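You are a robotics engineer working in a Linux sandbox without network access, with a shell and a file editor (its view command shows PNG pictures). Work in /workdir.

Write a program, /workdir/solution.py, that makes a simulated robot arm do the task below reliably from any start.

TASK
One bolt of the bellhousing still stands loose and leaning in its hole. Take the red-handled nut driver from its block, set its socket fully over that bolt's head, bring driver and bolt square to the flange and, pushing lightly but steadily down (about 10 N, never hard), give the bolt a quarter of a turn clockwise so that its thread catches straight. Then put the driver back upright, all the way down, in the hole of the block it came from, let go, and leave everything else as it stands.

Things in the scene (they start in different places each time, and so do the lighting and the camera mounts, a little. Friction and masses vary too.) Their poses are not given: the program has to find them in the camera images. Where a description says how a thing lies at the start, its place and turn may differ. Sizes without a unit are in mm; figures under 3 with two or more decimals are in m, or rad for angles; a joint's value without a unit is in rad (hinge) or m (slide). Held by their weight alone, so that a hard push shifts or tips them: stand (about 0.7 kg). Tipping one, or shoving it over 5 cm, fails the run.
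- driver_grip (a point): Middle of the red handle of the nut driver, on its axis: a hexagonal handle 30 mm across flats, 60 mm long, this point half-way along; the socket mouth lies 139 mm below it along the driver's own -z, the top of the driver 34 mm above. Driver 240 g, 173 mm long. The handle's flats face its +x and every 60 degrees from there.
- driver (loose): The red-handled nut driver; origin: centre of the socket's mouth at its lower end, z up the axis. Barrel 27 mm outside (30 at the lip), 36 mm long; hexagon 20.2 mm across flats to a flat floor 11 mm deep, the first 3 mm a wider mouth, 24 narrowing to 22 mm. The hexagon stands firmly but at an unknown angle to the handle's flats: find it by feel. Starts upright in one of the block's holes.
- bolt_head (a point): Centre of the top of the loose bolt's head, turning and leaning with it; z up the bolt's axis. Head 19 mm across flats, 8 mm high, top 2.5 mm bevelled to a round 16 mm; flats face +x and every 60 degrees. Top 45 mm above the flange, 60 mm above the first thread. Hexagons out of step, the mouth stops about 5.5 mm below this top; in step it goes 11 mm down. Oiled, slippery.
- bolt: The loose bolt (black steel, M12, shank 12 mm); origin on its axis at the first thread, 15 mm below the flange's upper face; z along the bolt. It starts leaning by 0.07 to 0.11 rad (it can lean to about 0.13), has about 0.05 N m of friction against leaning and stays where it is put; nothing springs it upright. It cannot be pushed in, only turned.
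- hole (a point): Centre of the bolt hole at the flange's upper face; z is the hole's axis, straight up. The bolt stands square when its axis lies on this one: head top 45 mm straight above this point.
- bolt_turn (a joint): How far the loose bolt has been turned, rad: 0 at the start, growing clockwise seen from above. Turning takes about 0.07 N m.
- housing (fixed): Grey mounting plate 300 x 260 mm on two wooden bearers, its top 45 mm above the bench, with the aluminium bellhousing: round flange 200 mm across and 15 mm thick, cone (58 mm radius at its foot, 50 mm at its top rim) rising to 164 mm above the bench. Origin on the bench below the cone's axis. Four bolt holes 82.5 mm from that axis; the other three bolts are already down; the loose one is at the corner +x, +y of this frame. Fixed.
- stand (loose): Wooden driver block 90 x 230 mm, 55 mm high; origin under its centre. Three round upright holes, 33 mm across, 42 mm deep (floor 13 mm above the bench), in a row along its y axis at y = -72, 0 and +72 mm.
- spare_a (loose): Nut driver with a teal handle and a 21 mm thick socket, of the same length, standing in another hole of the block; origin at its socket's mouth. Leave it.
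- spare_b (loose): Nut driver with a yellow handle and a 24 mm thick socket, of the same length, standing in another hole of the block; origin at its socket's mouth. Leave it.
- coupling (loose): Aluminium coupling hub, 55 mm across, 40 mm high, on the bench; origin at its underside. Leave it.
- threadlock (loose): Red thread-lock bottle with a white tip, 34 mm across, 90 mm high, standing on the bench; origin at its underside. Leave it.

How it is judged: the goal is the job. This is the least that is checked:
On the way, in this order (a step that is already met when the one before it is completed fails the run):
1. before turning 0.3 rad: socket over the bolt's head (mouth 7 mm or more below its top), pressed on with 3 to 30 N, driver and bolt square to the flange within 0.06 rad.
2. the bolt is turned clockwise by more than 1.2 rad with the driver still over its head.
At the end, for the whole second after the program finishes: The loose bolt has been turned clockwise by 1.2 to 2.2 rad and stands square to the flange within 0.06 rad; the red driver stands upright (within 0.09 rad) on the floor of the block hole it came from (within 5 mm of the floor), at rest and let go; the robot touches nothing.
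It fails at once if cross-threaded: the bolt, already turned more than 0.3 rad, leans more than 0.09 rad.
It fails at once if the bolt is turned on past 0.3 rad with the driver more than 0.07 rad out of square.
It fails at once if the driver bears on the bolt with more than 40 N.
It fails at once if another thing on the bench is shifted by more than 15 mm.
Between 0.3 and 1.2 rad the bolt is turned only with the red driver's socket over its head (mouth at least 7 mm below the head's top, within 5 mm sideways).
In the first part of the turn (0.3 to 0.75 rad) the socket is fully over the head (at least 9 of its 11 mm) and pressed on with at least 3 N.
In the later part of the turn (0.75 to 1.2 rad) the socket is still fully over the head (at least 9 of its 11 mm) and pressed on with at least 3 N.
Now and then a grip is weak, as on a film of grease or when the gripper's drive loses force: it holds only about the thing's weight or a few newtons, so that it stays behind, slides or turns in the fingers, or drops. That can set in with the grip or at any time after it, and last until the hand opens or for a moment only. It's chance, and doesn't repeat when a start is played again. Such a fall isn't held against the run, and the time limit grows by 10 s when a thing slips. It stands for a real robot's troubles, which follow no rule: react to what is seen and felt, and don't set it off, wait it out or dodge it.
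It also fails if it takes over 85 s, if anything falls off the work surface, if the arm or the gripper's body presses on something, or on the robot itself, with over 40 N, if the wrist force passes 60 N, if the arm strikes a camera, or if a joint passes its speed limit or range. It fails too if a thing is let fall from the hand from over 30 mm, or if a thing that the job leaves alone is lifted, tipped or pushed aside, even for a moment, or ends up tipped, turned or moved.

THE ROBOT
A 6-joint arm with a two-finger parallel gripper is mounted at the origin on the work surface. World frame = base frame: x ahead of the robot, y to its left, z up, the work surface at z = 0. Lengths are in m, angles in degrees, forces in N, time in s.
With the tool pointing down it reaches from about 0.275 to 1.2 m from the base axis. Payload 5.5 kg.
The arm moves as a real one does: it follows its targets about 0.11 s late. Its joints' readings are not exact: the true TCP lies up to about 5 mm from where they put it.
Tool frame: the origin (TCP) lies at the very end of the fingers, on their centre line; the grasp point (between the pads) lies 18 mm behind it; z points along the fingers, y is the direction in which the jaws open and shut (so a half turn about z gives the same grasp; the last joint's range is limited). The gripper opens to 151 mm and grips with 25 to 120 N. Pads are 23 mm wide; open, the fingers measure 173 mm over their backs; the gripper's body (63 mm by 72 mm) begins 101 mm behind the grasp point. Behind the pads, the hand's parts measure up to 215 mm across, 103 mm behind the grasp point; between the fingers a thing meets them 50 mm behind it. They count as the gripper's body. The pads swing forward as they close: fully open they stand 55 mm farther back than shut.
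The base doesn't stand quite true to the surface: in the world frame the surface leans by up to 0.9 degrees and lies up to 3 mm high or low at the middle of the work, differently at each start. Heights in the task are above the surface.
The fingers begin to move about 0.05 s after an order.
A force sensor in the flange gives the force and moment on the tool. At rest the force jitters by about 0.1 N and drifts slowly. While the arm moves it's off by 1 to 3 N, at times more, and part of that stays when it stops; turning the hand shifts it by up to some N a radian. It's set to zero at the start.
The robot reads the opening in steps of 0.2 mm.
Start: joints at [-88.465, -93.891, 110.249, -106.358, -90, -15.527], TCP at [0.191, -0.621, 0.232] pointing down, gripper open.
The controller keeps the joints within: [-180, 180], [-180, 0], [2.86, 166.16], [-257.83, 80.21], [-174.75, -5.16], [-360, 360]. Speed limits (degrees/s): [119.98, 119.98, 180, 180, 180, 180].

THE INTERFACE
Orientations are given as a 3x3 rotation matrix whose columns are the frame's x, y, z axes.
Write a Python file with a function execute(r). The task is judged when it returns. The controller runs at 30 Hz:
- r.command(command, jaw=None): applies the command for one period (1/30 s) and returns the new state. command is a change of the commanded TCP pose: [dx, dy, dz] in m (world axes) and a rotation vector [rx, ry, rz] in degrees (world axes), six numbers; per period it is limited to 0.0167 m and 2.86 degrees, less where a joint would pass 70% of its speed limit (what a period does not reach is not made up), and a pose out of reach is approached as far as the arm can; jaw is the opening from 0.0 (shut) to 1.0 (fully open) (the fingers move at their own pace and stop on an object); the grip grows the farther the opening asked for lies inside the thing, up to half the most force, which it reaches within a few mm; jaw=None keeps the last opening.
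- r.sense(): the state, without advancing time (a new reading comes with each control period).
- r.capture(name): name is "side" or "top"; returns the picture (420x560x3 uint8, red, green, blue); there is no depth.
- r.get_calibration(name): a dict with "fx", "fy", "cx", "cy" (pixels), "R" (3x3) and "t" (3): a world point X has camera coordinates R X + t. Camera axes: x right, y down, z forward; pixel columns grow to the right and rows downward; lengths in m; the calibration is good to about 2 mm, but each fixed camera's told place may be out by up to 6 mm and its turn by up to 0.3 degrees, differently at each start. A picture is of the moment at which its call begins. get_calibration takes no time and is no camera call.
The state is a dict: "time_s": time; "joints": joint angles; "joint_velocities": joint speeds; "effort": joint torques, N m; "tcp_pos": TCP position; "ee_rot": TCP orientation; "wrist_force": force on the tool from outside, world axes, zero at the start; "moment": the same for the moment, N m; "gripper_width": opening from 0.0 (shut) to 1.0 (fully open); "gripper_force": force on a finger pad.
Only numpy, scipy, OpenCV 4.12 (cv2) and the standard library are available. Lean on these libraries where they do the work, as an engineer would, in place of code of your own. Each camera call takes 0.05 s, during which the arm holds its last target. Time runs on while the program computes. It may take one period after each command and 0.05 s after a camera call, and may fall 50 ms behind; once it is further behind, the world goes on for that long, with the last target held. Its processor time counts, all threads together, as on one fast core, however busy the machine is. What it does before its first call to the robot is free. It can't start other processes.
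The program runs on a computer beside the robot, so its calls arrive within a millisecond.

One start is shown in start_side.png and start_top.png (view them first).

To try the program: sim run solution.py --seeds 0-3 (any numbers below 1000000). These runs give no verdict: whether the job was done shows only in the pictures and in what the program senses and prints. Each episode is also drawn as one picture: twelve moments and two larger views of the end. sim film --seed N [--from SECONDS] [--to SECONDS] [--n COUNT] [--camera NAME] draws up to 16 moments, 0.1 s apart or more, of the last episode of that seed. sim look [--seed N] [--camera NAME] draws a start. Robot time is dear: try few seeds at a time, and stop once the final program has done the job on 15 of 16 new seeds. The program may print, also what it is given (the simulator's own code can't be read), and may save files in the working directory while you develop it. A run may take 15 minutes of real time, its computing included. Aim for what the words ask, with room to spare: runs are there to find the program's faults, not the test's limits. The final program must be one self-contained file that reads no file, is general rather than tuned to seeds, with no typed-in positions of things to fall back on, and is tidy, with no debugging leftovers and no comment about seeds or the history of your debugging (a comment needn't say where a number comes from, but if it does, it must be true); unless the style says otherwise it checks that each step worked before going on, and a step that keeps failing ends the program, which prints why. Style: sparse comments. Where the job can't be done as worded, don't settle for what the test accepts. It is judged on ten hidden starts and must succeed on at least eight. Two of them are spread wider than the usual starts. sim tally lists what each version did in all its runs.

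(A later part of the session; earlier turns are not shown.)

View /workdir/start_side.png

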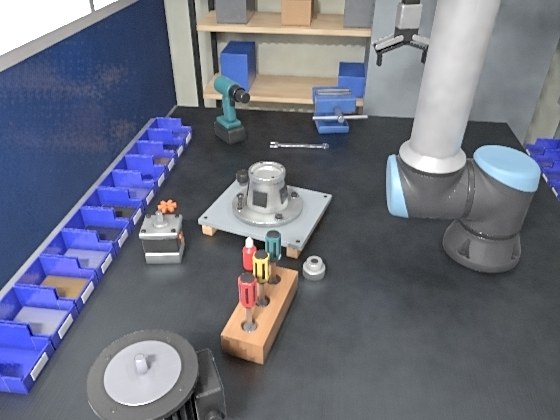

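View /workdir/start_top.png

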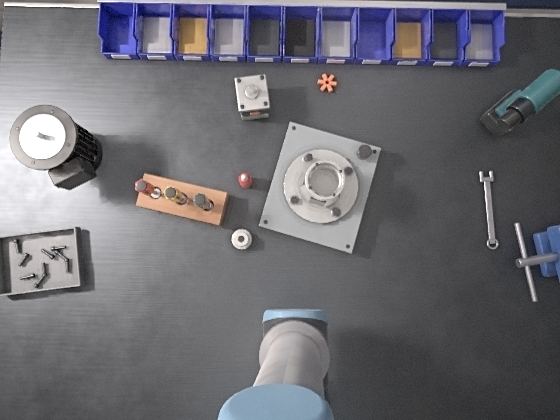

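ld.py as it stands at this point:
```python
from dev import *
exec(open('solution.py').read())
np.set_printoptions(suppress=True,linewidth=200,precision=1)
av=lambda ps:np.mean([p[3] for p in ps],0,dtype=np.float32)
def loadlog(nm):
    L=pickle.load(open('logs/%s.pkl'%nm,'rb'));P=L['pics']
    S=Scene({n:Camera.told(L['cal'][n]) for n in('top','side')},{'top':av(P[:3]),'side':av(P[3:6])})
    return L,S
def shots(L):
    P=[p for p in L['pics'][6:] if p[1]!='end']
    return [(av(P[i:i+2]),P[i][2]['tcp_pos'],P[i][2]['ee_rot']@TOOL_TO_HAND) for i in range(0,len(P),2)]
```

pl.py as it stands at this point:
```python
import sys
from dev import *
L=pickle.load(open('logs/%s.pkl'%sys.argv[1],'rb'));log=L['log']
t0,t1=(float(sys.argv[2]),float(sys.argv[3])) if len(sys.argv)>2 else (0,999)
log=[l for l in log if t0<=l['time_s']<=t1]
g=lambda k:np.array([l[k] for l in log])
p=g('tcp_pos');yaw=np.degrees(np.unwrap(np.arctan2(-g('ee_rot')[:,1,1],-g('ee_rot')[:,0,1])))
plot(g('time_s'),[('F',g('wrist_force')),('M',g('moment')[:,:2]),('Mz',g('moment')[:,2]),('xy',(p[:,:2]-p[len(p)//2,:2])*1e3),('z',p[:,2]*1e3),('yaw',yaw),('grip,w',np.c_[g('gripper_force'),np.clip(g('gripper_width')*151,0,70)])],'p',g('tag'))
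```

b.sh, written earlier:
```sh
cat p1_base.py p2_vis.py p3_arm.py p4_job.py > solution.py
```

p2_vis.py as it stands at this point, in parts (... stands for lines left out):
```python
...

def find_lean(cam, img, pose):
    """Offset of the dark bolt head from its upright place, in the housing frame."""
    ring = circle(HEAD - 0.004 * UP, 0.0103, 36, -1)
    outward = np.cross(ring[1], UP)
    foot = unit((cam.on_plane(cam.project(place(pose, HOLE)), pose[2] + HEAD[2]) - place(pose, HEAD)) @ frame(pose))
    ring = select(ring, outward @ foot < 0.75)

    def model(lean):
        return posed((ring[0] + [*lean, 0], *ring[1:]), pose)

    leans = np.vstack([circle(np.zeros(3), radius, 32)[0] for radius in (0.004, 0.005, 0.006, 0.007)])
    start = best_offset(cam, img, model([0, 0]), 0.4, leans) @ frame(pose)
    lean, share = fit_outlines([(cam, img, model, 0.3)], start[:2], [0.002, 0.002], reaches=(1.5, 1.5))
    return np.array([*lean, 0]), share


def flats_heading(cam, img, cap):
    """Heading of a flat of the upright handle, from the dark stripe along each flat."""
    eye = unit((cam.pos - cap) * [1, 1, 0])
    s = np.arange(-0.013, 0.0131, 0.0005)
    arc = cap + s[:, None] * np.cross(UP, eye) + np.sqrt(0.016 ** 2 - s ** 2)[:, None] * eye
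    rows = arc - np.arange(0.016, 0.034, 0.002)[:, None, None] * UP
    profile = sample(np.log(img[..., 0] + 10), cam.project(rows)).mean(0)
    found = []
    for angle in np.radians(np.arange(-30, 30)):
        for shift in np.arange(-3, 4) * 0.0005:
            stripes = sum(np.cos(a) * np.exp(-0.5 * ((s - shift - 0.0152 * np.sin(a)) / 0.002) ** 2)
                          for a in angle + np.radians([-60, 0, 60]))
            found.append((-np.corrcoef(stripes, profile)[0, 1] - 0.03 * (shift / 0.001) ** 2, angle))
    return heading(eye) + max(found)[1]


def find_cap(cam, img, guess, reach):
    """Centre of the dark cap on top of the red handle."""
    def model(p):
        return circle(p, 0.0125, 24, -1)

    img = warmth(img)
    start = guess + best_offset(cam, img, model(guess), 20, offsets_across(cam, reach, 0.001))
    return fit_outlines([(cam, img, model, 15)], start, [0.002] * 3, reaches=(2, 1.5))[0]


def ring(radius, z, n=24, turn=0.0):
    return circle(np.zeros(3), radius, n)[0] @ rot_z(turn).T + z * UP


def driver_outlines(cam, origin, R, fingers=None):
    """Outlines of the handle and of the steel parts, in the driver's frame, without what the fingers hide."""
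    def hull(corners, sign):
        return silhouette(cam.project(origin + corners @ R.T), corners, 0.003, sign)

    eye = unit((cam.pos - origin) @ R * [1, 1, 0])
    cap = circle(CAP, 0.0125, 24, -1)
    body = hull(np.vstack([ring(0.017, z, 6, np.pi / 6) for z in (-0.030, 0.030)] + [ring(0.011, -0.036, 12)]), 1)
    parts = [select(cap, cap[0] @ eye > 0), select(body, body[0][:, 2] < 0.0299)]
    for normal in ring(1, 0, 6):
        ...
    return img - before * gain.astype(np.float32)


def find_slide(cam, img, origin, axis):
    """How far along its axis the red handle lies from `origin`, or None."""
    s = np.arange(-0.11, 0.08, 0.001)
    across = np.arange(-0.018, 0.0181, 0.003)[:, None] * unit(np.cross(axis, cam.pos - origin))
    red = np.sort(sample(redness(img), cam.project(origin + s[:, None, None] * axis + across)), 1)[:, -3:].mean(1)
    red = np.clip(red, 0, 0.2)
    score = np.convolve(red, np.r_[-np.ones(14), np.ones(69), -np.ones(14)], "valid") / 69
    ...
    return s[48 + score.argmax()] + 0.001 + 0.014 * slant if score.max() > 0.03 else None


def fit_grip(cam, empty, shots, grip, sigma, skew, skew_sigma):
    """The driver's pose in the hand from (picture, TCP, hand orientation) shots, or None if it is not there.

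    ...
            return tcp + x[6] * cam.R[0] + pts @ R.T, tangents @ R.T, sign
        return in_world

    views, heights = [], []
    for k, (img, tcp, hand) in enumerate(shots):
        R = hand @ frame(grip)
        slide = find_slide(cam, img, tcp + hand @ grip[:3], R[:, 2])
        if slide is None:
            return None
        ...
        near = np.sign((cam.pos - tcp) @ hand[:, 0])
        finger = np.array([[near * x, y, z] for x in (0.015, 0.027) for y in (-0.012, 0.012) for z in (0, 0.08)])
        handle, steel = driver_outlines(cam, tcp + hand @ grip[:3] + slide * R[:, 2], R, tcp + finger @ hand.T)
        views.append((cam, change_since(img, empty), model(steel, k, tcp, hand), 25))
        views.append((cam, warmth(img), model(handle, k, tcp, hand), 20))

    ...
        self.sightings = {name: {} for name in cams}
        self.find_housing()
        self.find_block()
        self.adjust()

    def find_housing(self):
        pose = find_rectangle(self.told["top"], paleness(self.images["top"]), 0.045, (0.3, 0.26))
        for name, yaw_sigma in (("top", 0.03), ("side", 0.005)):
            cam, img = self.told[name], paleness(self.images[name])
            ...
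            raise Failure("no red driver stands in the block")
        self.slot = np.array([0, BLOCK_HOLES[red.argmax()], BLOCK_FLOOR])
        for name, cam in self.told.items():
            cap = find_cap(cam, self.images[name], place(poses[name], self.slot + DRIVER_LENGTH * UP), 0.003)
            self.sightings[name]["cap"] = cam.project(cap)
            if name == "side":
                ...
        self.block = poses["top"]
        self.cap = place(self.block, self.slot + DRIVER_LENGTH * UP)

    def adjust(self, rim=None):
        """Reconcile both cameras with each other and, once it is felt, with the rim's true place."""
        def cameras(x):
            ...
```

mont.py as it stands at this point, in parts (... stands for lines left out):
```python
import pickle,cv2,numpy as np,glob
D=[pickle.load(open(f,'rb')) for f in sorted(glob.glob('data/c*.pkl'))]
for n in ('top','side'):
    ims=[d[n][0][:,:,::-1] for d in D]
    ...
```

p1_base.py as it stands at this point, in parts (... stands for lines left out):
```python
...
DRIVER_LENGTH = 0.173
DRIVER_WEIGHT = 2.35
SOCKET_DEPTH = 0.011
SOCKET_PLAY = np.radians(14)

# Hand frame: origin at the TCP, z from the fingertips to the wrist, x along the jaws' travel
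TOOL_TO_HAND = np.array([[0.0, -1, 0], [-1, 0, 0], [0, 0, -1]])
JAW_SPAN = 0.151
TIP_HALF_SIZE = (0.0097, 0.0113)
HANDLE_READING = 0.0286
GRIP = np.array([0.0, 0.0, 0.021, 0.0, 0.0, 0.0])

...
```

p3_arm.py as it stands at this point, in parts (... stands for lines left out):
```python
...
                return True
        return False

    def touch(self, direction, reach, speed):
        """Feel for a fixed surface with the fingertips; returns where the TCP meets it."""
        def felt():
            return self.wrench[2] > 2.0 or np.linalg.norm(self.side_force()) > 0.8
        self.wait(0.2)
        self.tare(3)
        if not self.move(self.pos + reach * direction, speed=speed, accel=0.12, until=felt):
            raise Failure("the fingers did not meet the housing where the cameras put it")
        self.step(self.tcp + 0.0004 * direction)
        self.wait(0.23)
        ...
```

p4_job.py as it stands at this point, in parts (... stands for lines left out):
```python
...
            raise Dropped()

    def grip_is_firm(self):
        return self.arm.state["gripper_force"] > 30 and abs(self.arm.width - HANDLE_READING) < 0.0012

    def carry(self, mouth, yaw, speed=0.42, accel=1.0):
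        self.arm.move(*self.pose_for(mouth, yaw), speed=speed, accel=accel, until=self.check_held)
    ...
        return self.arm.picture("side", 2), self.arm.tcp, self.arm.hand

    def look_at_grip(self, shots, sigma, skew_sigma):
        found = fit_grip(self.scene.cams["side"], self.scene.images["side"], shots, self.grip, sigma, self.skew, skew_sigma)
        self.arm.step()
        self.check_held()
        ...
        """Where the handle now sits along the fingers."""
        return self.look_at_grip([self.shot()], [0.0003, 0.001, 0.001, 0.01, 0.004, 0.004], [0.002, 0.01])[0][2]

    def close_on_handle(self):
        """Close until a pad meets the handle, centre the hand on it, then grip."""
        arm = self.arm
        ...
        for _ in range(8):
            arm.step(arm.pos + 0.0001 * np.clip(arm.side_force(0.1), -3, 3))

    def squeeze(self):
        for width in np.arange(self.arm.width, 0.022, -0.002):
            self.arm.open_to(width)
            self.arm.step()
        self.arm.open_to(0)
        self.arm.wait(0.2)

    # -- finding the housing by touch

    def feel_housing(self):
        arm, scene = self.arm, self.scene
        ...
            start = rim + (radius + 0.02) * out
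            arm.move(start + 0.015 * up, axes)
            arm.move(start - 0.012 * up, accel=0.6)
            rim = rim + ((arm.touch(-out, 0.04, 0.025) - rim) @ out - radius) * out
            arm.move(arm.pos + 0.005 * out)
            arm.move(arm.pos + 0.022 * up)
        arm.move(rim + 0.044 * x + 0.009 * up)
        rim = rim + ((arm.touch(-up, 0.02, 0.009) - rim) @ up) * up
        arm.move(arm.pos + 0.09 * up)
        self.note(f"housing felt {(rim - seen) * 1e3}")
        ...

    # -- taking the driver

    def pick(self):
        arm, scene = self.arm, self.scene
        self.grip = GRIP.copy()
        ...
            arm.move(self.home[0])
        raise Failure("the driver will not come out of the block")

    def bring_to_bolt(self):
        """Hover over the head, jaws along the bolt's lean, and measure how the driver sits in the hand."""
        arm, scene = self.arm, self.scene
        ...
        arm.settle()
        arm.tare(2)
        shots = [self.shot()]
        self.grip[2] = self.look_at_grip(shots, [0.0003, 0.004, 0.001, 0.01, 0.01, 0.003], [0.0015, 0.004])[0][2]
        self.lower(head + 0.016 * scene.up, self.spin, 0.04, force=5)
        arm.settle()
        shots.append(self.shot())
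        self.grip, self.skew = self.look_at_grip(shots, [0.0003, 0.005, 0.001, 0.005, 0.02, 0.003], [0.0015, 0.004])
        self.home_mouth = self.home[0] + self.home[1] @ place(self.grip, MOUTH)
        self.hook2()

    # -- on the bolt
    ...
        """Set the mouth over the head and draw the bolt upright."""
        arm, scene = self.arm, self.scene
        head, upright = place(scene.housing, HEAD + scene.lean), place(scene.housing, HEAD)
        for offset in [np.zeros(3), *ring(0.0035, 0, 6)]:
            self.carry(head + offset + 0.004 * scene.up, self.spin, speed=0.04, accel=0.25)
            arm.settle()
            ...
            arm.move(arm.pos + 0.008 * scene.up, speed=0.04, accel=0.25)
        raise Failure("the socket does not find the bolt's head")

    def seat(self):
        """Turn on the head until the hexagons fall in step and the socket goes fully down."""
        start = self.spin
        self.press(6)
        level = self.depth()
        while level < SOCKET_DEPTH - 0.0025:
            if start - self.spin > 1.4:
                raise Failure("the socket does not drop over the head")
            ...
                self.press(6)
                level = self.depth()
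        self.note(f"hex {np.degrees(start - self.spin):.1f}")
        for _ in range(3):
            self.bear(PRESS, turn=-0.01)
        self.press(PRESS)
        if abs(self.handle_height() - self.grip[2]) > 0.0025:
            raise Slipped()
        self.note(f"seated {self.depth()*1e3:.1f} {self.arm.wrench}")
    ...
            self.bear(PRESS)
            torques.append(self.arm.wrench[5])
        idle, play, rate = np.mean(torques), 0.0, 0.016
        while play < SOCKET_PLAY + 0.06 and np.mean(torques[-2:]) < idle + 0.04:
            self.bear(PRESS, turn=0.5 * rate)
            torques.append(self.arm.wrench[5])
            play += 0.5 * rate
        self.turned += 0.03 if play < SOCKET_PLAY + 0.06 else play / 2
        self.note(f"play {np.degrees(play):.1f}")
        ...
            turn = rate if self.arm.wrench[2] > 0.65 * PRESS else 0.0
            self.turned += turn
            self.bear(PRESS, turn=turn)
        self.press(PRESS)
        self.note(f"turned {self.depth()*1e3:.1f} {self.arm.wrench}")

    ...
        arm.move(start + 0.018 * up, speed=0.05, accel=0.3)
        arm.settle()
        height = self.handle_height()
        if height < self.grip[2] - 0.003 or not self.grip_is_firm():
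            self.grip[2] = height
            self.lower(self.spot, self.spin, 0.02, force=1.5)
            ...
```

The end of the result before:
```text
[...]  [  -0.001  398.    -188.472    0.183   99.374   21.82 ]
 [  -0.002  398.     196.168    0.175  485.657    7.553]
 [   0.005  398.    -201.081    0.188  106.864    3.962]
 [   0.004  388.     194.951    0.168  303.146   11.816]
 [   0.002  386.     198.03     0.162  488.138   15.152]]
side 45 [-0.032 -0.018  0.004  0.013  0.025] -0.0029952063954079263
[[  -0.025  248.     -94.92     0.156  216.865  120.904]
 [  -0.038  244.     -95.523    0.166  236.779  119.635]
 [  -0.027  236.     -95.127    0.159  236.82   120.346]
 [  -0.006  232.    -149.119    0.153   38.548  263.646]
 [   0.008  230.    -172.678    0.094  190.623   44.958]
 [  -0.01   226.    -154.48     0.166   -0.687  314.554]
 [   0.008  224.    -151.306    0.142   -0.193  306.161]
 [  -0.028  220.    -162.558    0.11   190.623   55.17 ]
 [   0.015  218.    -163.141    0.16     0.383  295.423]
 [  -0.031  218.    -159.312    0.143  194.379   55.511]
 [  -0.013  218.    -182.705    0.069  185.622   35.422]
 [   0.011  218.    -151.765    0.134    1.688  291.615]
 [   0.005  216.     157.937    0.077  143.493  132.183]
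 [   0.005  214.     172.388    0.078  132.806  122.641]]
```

```bash
cd /workdir; python3 - <<'E'
s=open('p2_vis.py').read()
a=s.index('def flats_heading');b=s.index('def ring(')
s=s[:a]+'''def flats_heading(cam, img, cap):
    """Heading of a flat of the upright handle, from the dark stripe along each flat."""
    eye = unit((cam.pos - cap) * [1, 1, 0])
    s = np.arange(-0.0125, 0.0126, 0.0005)
    arc = cap + s[:, None] * np.cross(UP, eye) + np.sqrt(0.016 ** 2 - s ** 2)[:, None] * eye
    uv = cam.project(arc - np.arange(0.017, 0.052, 0.002)[:, None, None] * UP)
    # Only red pixels count: another handle may stand in front.
    weight = sample(cv2.erode(np.float32(redness(img) > 0.06), np.ones((3, 1))), uv) ** 4
    weight[:3] += 0.01
    profile = np.average(sample(np.log(img[..., 0] + 10), uv), 0, weight)
    found = []
    for angle in np.radians(np.arange(-30, 30)):
        for shift in np.arange(-2, 3) * 0.0005:
            stripes = sum(np.cos(a) * np.exp(-0.5 * ((s - shift - 0.0152 * np.sin(a)) / 0.002) ** 2)
                          for a in angle + np.radians([-60, 0, 60]))
            found.append((-np.corrcoef(stripes, profile)[0, 1] - 0.05 * (shift / 0.001) ** 2, angle))
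    return heading(eye) + max(found)[1]


def find_cap(cam, img, guess, reach):
    """Centre of the dark cap on the upright red handle, and the share of its outline that is seen."""
    eye = unit(cam.pos - guess)
    side = 0.0162 * unit(np.cross(UP, eye))
    cap = circle(np.zeros(3), 0.0125, 32, -1)
    pts, tangents, sign = join([select(cap, (unit(cap[0]) + UP) @ eye > 0.5),
                                segment(side - 0.024 * UP, side - 0.005 * UP, 0.003, 1),
                                segment(-side - 0.005 * UP, -side - 0.024 * UP, 0.003, 1)])

    def model(p):
        return pts + p, tangents, sign

    img = redness(img)
    start = guess + best_offset(cam, img, model(guess), 0.15, offsets_across(cam, reach, 0.001))
    return fit_outlines([(cam, img, model, 0.06)], start, [0.002] * 3, reaches=(2, 1.5))


'''+s[b:]
s=s.replace("DRIVER_LENGTH * UP), 0.003)","DRIVER_LENGTH * UP), 0.005)[0]")
open('p2_vis.py','w').write(s)
E
sh b.sh
cat > t14.py <<'E'
from ld import *
import ld
ims=[];i2=[]
_fh=flats_heading
def fh(cam,img,cap): fh.cap=cap;return _fh(cam,img,cap)
ld.flats_heading=fh
for f in sorted(glob.glob('data/c*.pkl')):
    d=pickle.load(open(f,'rb'))
    S=Scene({n:Camera.told(d[n+'_cal']) for n in('top','side')},{n:np.mean(d[n],0,dtype=np.float32) for n in('top','side')})
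    print(round(np.degrees(S.flats)),end=' ')
    c=S.told['side'];P=np.vstack([circle(fh.cap,.0125,16)[0]]+[fh.cap+ring(.0152,z,6,S.flats)[[0,1,5]] for z in(-.015,-.03,-.05)])
    ims.append(view(S.images['side'],c.project(fh.cap-.03*UP),20,8,[c.project(P)]))
    c=S.told['top'];i2.append(view(S.images['top'],S.sightings['top']['cap'],20,8,[c.project(circle(c.on_plane(S.sightings['top']['cap'],.186),.0125,16)[0])]))
sheet(ims+i2,6,'t')
E
python3 t14.py; python3 pl.py 8b6f7 32.5 42
```

View /workdir/pics/t.png

View /workdir/pics/p.png

```text
88 115 121 107 98 99 72 92 107 112 90 117
```

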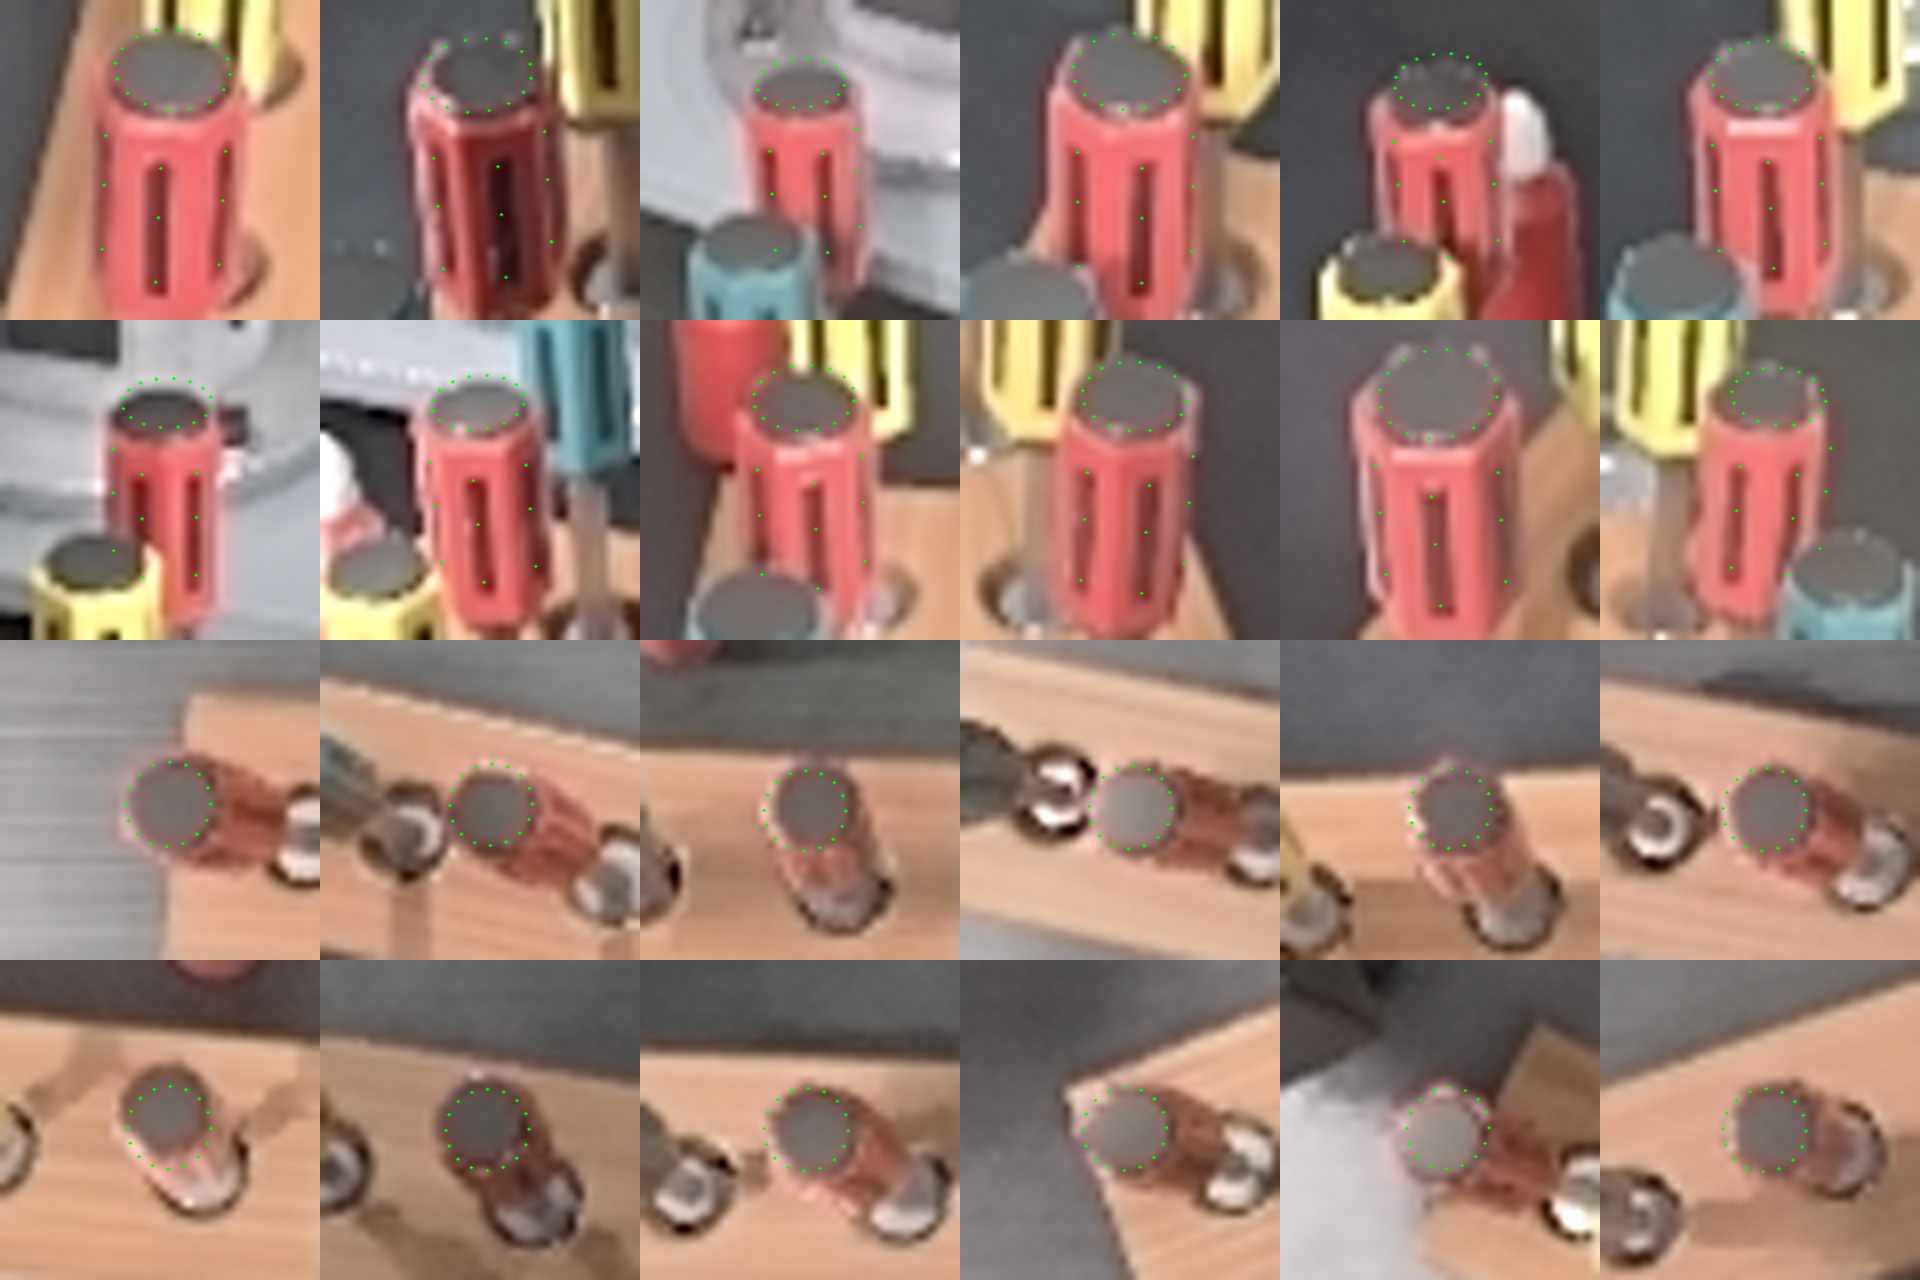

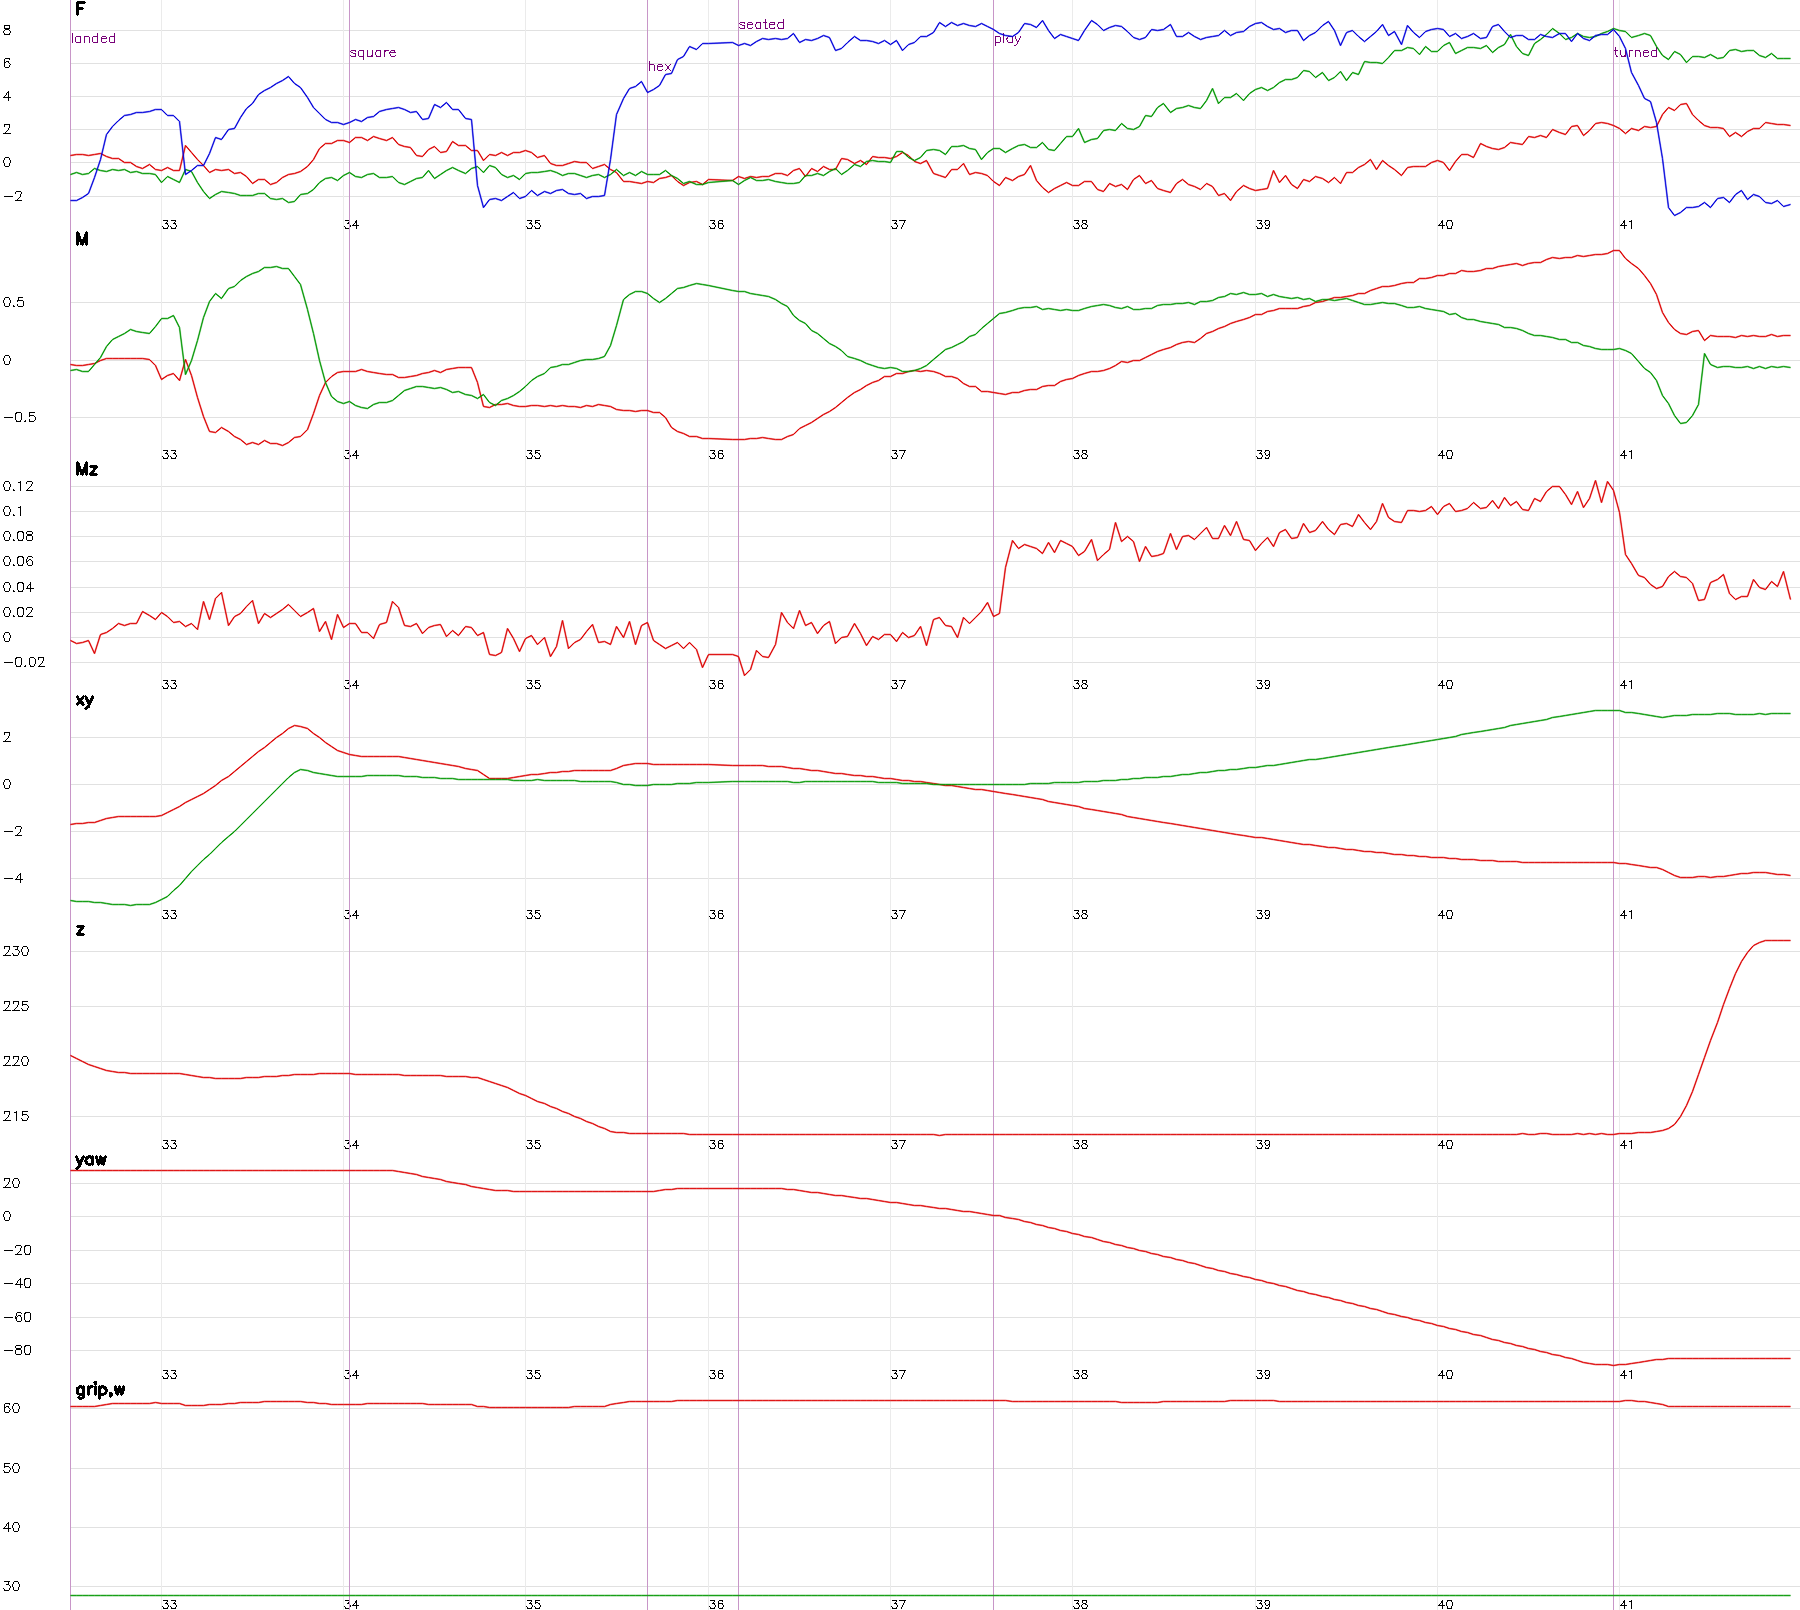

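```bash
cd /workdir; python3 - <<'E'
s=open('p2_vis.py').read()
s=s.replace('''    img = redness(img)
    start = guess + best_offset(cam, img, model(guess), 0.15,''','''    img = warmth(img)
    start = guess + best_offset(cam, img, model(guess), 25,''').replace("[(cam, img, model, 0.06)]","[(cam, img, model, 15)]")
s=s.replace('''    pts, tangents, sign = join([select(cap, (unit(cap[0]) + UP) @ eye > 0.5),
                                segment(side - 0.024 * UP, side - 0.005 * UP, 0.003, 1),
                                segment(-side - 0.005 * UP, -side - 0.024 * UP, 0.003, 1)])
''','''    pts, tangents, sign = select(cap, (unit(cap[0]) + UP) @ eye > 0.4)
''').replace("    side = 0.0162 * unit(np.cross(UP, eye))\n","")
s=s.replace('''def find_slide(cam, img, origin, axis):''','''def find_slide(cam, red, origin, axis):''').replace("sample(redness(img), cam.project(origin + s","sample(red, cam.project(origin + s")
s=s.replace("def fit_grip(cam, empty, shots,","def fit_grip(scene, shots,").replace('''    views, heights = [], []
''','''    cam, views, heights = scene.cams["side"], [], []
''').replace("find_slide(cam, img, tcp",'find_slide(cam, scene.new_red("side", img), tcp').replace("change_since(img, empty), model",'change_since(img, scene.images["side"]), model')
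s=s.replace('''        self.adjust()

''','''        self.adjust()
        self.other_red = {name: self.red_clutter(name) for name in cams}

''',1)
s=s.replace('''    def adjust(self''','''    def red_clutter(self, name):
        """Pixels that are red at the start and are not the driver's handle."""
        mask = cv2.dilate(np.uint8(redness(self.images[name]) > 0.04), np.ones((3, 3)))
        handle = self.cams[name].project(self.cap + np.vstack([ring(0.02, 0.003), ring(0.02, -0.072)]))
        return cv2.fillConvexPoly(mask, cv2.convexHull(np.int32(handle.round())), 0) > 0

    def new_red(self, name, img):
        unchanged = np.linalg.norm(img - self.images[name], axis=2) < 45
        return redness(img) * ~(self.other_red[name] & unchanged)

    def adjust(self''')
s=s.replace("    return np.array([*lean, 0]), share","    return np.array([*lean, 0]) * 60 / 56, share").replace("ring = circle(HEAD - 0.004 * UP, 0.0103, 36, -1)","edge = circle(HEAD - 0.004 * UP, 0.0103, 36, -1)").replace("np.cross(ring[1], UP)","np.cross(edge[1], UP)").replace("ring = select(ring, outward","edge = select(edge, outward").replace("posed((ring[0] + [*lean, 0], *ring[1:]), pose)","posed((edge[0] + [*lean, 0], *edge[1:]), pose)")
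s=s.replace("ring(0.011, -0.036, 12)","ring(0.011, -0.037, 12)")
open('p2_vis.py','w').write(s)

s=open('p1_base.py').read()
s=s.replace("np.radians(14)","np.radians(17)").replace("HANDLE_READING = 0.0286","HANDLE_READING = 0.0284")
open('p1_base.py','w').write(s)

s=open('p3_arm.py').read()
s=s.replace('''    def touch(self, direction, reach, speed):
        """Feel for a fixed surface with the fingertips; returns where the TCP meets it."""''','''    def touch(self, direction, reach, speed, what):
        """Feel for a surface with the fingertips; returns where the TCP meets it."""''').replace('''"the fingers did not meet the housing where the cameras put it"''','''f"the fingers did not meet the {what} where the cameras put it"''')
open('p3_arm.py','w').write(s)

s=open('p4_job.py').read()
s=s.replace('''fit_grip(self.scene.cams["side"], self.scene.images["side"], shots,''','fit_grip(self.scene, shots,')
s=s.replace("0.04, 0.025)",'0.04, 0.025, "housing")').replace("0.02, 0.009)",'0.02, 0.009, "housing")')
a=s.index('    def close_on_handle');b=s.index('    def squeeze')
s=s[:a]+'''    def feel_handle(self):
        """Close until a pad meets the handle; returns the handle's offset along the jaws."""
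        arm = self.arm
        arm.wait(0.23)
        arm.tare(3)
        jaws, width, push = arm.hand[:, 0], arm.width, 0.0
        while width > 0.031 and abs(push) < 0.15:
            width -= 0.001
            arm.open_to(width)
            arm.step()
            push = arm.side_force(-0.01) @ jaws
        offset = np.sign(push) * max(0.0, arm.width - 0.0315) / 2
        self.note(f"close {arm.width*1e3:.1f} {push:.2f} {offset*1e3:.1f}")
        return offset

'''+s[b:]
s=s.replace('''        self.arm.wait(0.2)

    # -- finding''','''        self.arm.wait(0.2)
        self.grip_width = self.arm.width

    # -- finding''')
s=s.replace("abs(self.arm.width - HANDLE_READING) < 0.0012\n","abs(self.arm.width - self.grip_width) < 0.001\n")
a=s.index('    def pick(self)');b=s.index('    def bring_to_bolt')
s=s[:a]+'''    def feel_driver(self, yaw):
        """Correct the cap's place by touching its top and, with the jaws across the next flats, its side."""
        arm, scene, up = self.arm, self.scene, self.scene.up
        across = scene.level @ rot_z(yaw - np.copysign(np.pi / 3, yaw - scene.block[3]))
        arm.open_to(0)
        arm.move(scene.cap + 0.05 * up, across)
        arm.move(scene.cap + 0.01 * up, accel=0.6)
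        cap = arm.touch(-up, 0.022, 0.011, "driver")
        arm.move(cap + 0.004 * up)
        arm.open_to(0.058)
        arm.wait(0.4)
        arm.move(cap - 0.019 * up, accel=0.6)
        offset = self.feel_handle()
        arm.open_to(0.058)
        self.note(f"cap {(cap + offset * across[:, 0] - scene.cap)*1e3}")
        scene.cap = cap + offset * across[:, 0]
        return across[:, 1]

    def grasp(self, yaw, unknown):
        """Grip the standing driver on its flats; its place is still uncertain along `unknown`."""
        arm, scene = self.arm, self.scene
        tcp, hand = self.pose_for(scene.cap - DRIVER_LENGTH * scene.up, yaw)
        arm.move(tcp, hand, accel=0.6)
        scene.cap = scene.cap + self.feel_handle() * unknown / (unknown @ hand[:, 0])
        arm.open_to(0.038)
        twist, widths = 0.0, []
        for sign in (1, -1, 0):
            arm.move(*self.pose_for(scene.cap - DRIVER_LENGTH * scene.up, yaw + twist), accel=0.4)
            arm.wait(0.1)
            self.squeeze()
            if arm.width < 0.02:
                raise Failure("the fingers closed beside the handle")
            widths.append(arm.width - HANDLE_READING)
            self.note(f"width {arm.width*1e3:.1f}")
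            if widths[-1] < 0.001 or sign == 0:
                break
            # Too wide a grip means the pads are askew to the flats; which way is found by trying.
            twist = sign * min(0.5, 90 * widths[0])
            arm.open_to(0.042)
            arm.wait(0.2)
        for _ in range(8):
            arm.step(arm.pos + 0.0001 * np.clip(arm.side_force(0.1), -3, 3))
        return yaw + twist

    def pick(self):
        arm, scene = self.arm, self.scene
        self.grip = GRIP.copy()
        yaw = scene.block[3] + wrap(scene.flats - scene.block[3], np.pi / 3)
        unknown = self.feel_driver(yaw)
        for _ in range(TRIES):
            yaw = self.home_yaw = self.grasp(yaw, unknown)
            self.home = arm.tcp, arm.hand
            height = self.handle_height()
            if self.grip_is_firm():
                arm.move(arm.pos + 0.025 * scene.up, speed=0.06, accel=0.4)
                arm.settle()
                if self.grip_is_firm() and self.handle_height() > height - 0.004:
                    arm.move(arm.pos + (CARRY_HEIGHT - 0.038) * scene.up, accel=0.8, until=self.check_held)
                    return
                arm.move(self.home[0], speed=0.025, accel=0.3, until=lambda: arm.wrench[2] > 6)
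            self.note("the grip is weak; gripping again")
            arm.open_to(0.05)
            arm.wait(0.2)
        raise Failure("the driver will not come out of the block")

'''+s[b:]
s=s.replace('''        self.grip, self.skew = self.look_at_grip(shots, [0.0003, 0.005, 0.001, 0.005, 0.02, 0.003], [0.0015, 0.004])
        self.home_mouth = self.home[0] + self.home[1] @ place(self.grip, MOUTH)
''','''        self.grip, self.skew = self.look_at_grip(shots, [0.0003, 0.002, 0.001, 0.005, 0.015, 0.003], [0.0015, 0.004])
        self.home_mouth = self.home[0] + self.home[1] @ place(np.r_[self.grip[:2], GRIP[2], self.grip[3:]], MOUTH)
        if abs(self.grip[2] - GRIP[2]) < 0.0025:
            self.grip[2] = GRIP[2]
''').replace("[0.0003, 0.004, 0.001, 0.01, 0.01, 0.003]","[0.0003, 0.002, 0.001, 0.01, 0.01, 0.003]")
a=s.index('        for offset in [np.zeros(3), *ring(0.0035');b=s.index('    def seat(self)')
s=s[:a]+'''        self.carry(head + 0.004 * scene.up, self.spin, speed=0.04, accel=0.25)
        arm.settle()
        arm.tare()
        self.lower(head - 0.004 * scene.up, self.spin, 0.015, force=2)
        self.start_bearing()
        self.press(5)
        self.note(f"landed {self.depth()*1e3:.1f} {arm.wrench}")
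        for offset in spiral(0.002, 0.0004, 0.007):
            if self.depth() > 0.0043:
                break
            self.slide_to(head + offset, 4, speed=0.02)
            if self.depth() < 0.001 and np.linalg.norm(offset) > 0.0068:
                raise Failure("the socket does not find the bolt's head")
        # Going a little past the middle takes up the play and the pads' give.
        self.slide_to(upright - 0.0012 * unit(head - upright), 5)
        self.slide_to(upright, 5)
        self.note(f"square {self.depth()*1e3:.1f} {arm.wrench}")

'''+s[b:]
s=s.replace('''        for _ in range(3):
            self.bear(PRESS, turn=-0.01)
        self.press(PRESS)
        if abs(self.handle_height() - self.grip[2]) > 0.0025:''','''        self.press(PRESS)
        if self.handle_height() - self.grip[2] > 0.0035:''')
s=s.replace("while level < SOCKET_DEPTH - 0.0025:","while level < SOCKET_DEPTH - 0.0027:")
s=s.replace("SOCKET_PLAY + 0.06","SOCKET_PLAY + 0.09").replace("idle + 0.04","idle + 0.04")
s=s.replace("if height < self.grip[2] - 0.003 or","if height < self.grip[2] - 0.004 or")
open('p4_job.py','w').write(s)
s=open('p1_base.py').read()
s=s.rstrip()+'''


def spiral(pitch, stride, reach):
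    """Level offsets along an outward spiral."""
    angle = 0.0
    while (radius := pitch * angle / (2 * np.pi)) < reach:
        yield radius * rot_z(angle)[:, 0]
        angle += stride / max(radius, 0.001)


'''
open('p1_base.py','w').write(s)
E
sh b.sh; python3 t14.py; sim run run.py --seeds 2-7
```

```text
88 109 117 108 94 96 79 92 110 118 90 70 seed 2: ran (39.4 s, 0.48 s of it while the program computed)
  peaks (forces smoothed over 0.04 s; joint_speed as a share of its limit): {'wrist_N': 19.26, 'joint_speed': 0.42}
  printed:
    LOG 56438
     10.2 s  housing felt [-7.  -9.7 -1.8]
     15.4 s  close 41.4 0.21 4.9
     15.4 s  cap [4.5 2.8 3.3]
     17.6 s  close 37.4 0.50 2.9
     18.3 s  width 29.7
     19.6 s  width 28.3
     20.0 s  look [ 0.  -0.6  9.7 -2.5  1.3 -1. ] [0.6 9.6] 0.33
     20.9 s  look [ -0.   -0.2 -21.5   0.8   1.2  -1.2] [2.2 9.1] 0.22
     22.0 s  the grip is weak; gripping again
     23.1 s  close 36.3 0.48 2.4
     23.9 s  width 28.3
     24.3 s  look [ 0.  -0.8 12.3 -2.3  1.2 -0.6] [-0.1  6.4] 0.38
     25.3 s  look [ -0.   -0.2 -23.2  -0.6   0.7  -1. ] [1.4 6.8] 0.23
     26.3 s  the grip is weak; gripping again
     27.5 s  close 36.3 -2.65 -2.4
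     28.2 s  width 28.3
     28.6 s  look [ 0.  -0.4  9.6 -1.1  0.8 -1.1] [-0.5  8.2] 0.41
     29.6 s  look [ -0.   -0.3 -21.5   0.1   1.4  -1.6] [ 2.2 11.6] 0.27
     30.7 s  the grip is weak; gripping again
     31.8 s  close 34.3 -1.58 -1.4
     32.5 s  width 28.3
     32.9 s  look [ 0.  -0.5 11.3 -0.8  1.8 -2.6] [-0.3 19.4] 0.35
     33.9 s  look [ -0.   -0.3 -20.2   0.1   1.7  -2.1] [ 2.5 15.5] 0.22
     34.9 s  the grip is weak; gripping again
    STOP Failure('the driver will not come out of the block')
       LEAN start [ 1.2 -4.8] end [ 1.1 -4.8] rad 0.087 0.85
seed 3: ran (45.58 s, 0.49 s of it while the program computed)
  peaks (forces smoothed over 0.04 s; joint_speed as a share of its limit): {'wrist_N': 16.7, 'joint_speed': 0.48}
  printed:
    LOG b5426
     10.3 s  housing felt [-0.3 -6.6 -3.5]
     16.0 s  close 36.3 0.31 2.4
     16.0 s  cap [1.9 2.  4.9]
     18.3 s  close 34.3 -0.37 -1.4
     19.0 s  width 28.5
     19.4 s  look [-0.  -1.  20.8  3.6 -1.9 -2.3] [ 2.6 10.8] 0.47
     20.4 s  look [-0.  -0.1 33.3  7.3  0.2 -4.5] [ 1.8 28.7] 0.38
     24.4 s  look [ 0.  -0.6 23.2  4.4 20.6 -4.3] [-0.1  8.3] 0.81
     26.3 s  look [ 0.   0.4 23.5  1.5  7.8 -5.3] [ 0.2 11.8] 0.75
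       cap err [1.1 1.5 0.4]
     28.2 s  landed 0.6 [-0.7 -1.4  4.3 -0.7  0.3 -0. ]
     35.9 s  square 2.3 [-1.4 -1.   6.4 -0.7  0.6 -0. ]
    STOP Failure('the socket does not drop over the head')
       LEAN start [-1.8 -4.6] end [ 0.7 -0.6] rad 0.016 1.0
seed 4: ran (48.25 s, 0.47 s of it while the program computed)
  peaks (forces smoothed over 0.04 s; joint_speed as a share of its limit): {'wrist_N': 22.76, 'joint_speed': 0.43}
  printed:
    LOG 8b6f7
      9.8 s  housing felt [ 3.2 -4.7  4.9]
     15.2 s  close 33.4 0.28 1.0
     15.2 s  cap [1.  0.8 1.9]
     17.6 s  close 32.3 0.04 0.4
     18.3 s  width 28.5
     18.7 s  look [-0.   0.3 20.  -0.8 -2.   1.6] [  0.9 -10.9] 0.40
     19.6 s  look [-0.  -0.4 21.1 -2.  -1.9  0.6] [ 0.4 -4.6] 0.49
     22.8 s  look [ 0.   1.3 22.2 -1.  -7.7  0.9] [-0.7 -1.9] 0.85
     24.7 s  look [ -0.1   2.7  22.9   0.2 -10.3   0.8] [ 0.6 -0.4] 0.76
       cap err [-0.1  1.3  0.3]
     27.0 s  landed 5.1 [-0.1 -0.3  4.4 -0.3 -0.1 -0. ]
     27.9 s  square 5.6 [-0.9 -1.2  5.7 -0.5  0.5  0. ]
     29.9 s  hex 18.6
     30.5 s  look [ -0.1   2.6  22.4  -2.  -10.8   2. ] [-0.  -7.8] 0.78
     30.5 s  seated 11.0 [-0.6  0.6  9.3 -0.3  0.1 -0. ]
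     31.6 s  play 13.3
     35.0 s  turned 11.0 [ 1.9  6.9 10.1  0.2  0.3  0.1]
     36.1 s  look [-0.1  2.5 21.3  0.9 -9.1  1.7] [1.6 7.8] 0.70
     36.1 s  back
     39.5 s  look [ -0.1   2.4  22.3  -3.5 -11.2   2.1] [ 1.1 -8.4] 0.68
     43.0 s  down [-0.2  0.2  0. ] [-0.6  0.7  4.3  0.1  0.4  0. ]
       LEAN start [-3.4 -4.2] end [-1. -0.] rad 0.019 0.82
seed 5: ran (37.98 s, 0.43 s of it while the program computed)
  peaks (forces smoothed over 0.04 s; joint_speed as a share of its limit): {'wrist_N': 20.13, 'joint_speed': 0.43}
  printed:
    LOG ce6e4
     10.3 s  housing felt [ 1.1 -5.5  0.8]
     15.2 s  close 37.4 0.79 2.9
     15.2 s  cap [2.8 1.6 3.6]
     17.5 s  close 35.4 -0.38 -2.0
     18.2 s  width 28.5
     18.6 s  look [-0.1  0.1 34.1  2.7  0.4 -0.7] [2.1 7.1] 0.35
     19.6 s  look [-0.  -0.3 35.   3.1 -1.5 -0.8] [1.8 0.4] 0.53
     22.7 s  look [ 0.  -0.  21.1 -0.6 -6.4  2.7] [-0.1 -4.8] 0.70
     24.6 s  look [-0.   2.2 23.7  0.1 -4.8  3.1] [ 0.4 -5.1] 0.72
       cap err [0.3 1.7 0.4]
     26.7 s  landed 1.9 [ 1.2  0.8  4.2  0.4 -0.4 -0. ]
     29.5 s  square 7.5 [-0.2 -0.6  4.1 -0.2  0.1  0. ]
    STOP Failure('the socket does not drop over the head')
       LEAN start [ 1.3 -4.7] end [-2.6 -0.8] rad 0.049 0.78
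seed 6: ran (47.71 s, 0.46 s of it while the program computed)
  peaks (forces smoothed over 0.04 s; joint_speed as a share of its limit): {'wrist_N': 18.52, 'joint_speed': 0.51}
  printed:
    LOG 820a3
     10.3 s  housing felt [ 2.5 -8.  -0.4]
     15.2 s  close 32.3 -0.01 -0.4
     15.2 s  cap [0.  0.3 3.5]
     17.6 s  close 32.3 -0.35 -0.4
     18.3 s  width 28.5
     18.7 s  look [-0.1  0.5 21.8 -0.4 -1.3 -0.9] [2.6 8.7] 0.38
     19.6 s  look [-0.1 -0.3 20.7  1.1 -2.3 -2.1] [ 2.7 17. ] 0.42
     22.6 s  look [ 0.   0.  21.4 -2.6 16.6 -1. ] [-0.4  3. ] 0.73
     24.5 s  look [-0.   1.7 22.2 -1.1 17.  -1.5] [0.9 3.7] 0.75
       cap err [-1.1  3.9  0.3]
     26.8 s  landed 5.9 [-0.1  0.1  4.1  0.1  0.1  0. ]
     27.6 s  square 5.3 [-1.1 -1.5  6.6 -0.8  0.6  0. ]
     30.0 s  hex 29.0
     30.5 s  look [-0.1  1.5 22.5  0.2 15.9 -3.7] [ 1.7 19.8] 0.72
     30.5 s  seated 10.5 [ 1.3 -0.6  9.6 -0.3  0.5  0. ]
     31.3 s  play 7.8
     34.7 s  turned 10.6 [ 7.1 -4.6 10.   0.6 -0.4 -0. ]
     35.8 s  look [-0.   1.8 22.4 -2.  16.2 -0.7] [ 0.4 -3. ] 0.71
     35.8 s  back
     39.1 s  look [-0.1  1.5 21.1  0.6 15.5 -3.4] [ 2.8 18.3] 0.55
     42.5 s  down [-0.3 -0.   0.1] [-1.2 -0.2  5.9 -0.2  0.5 -0. ]
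       LEAN start [-2.  -4.3] end [-0.5 -0.2] rad 0.010 1.0
seed 7: ran (43.65 s, 0.4 s of it while the program computed)
  peaks (forces smoothed over 0.04 s; joint_speed as a share of its limit): {'wrist_N': 20.31, 'joint_speed': 0.43}
  printed:
    LOG a2340
     10.2 s  housing felt [-0.6 -6.1 -0.2]
     15.1 s  close 41.4 -0.23 -4.9
     15.1 s  cap [-3.5 -2.8  5. ]
     17.2 s  close 38.3 0.86 3.4
     18.0 s  width 28.1
     18.4 s  look [ 0.1 -0.7 11.8  1.3 -1.6 -1. ] [-1.1 -0.4] 0.45
     19.4 s  look [ 0.1 -0.4 10.2 -2.8 -0.5 -2. ] [-2.1  8.9] 0.54
     22.7 s  look [ 0.1  4.6 18.9 -0.  13.6 -0.8] [-3.6  1.9] 0.89
     24.6 s  look [ 0.  11.7 24.1 -0.7 15.  -0.8] [0.8 2.3] 0.79
       cap err [ 5.9 12.5  0.4]
     26.8 s  landed 1.9 [ 1.1  0.2  3.8  0.1 -0.5  0. ]
     34.5 s  square 2.4 [-1.9 -0.9  6.8 -0.4  1.2  0. ]
    STOP Failure('the socket does not drop over the head')
       LEAN start [-0.9 -3.5] end [-3.3 -1.2] rad 0.063 0.81
seed 2 drawn, picture: /workdir/pics/film_28_2.png
seed 3 drawn, picture: /workdir/pics/film_28_3.png
seed 4 drawn, picture: /workdir/pics/film_28_4.png
seed 5 drawn, picture: /workdir/pics/film_28_5.png
seed 6 drawn, picture: /workdir/pics/film_28_6.png
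seed 7 drawn, picture: /workdir/pics/film_28_7.png
6 run
```

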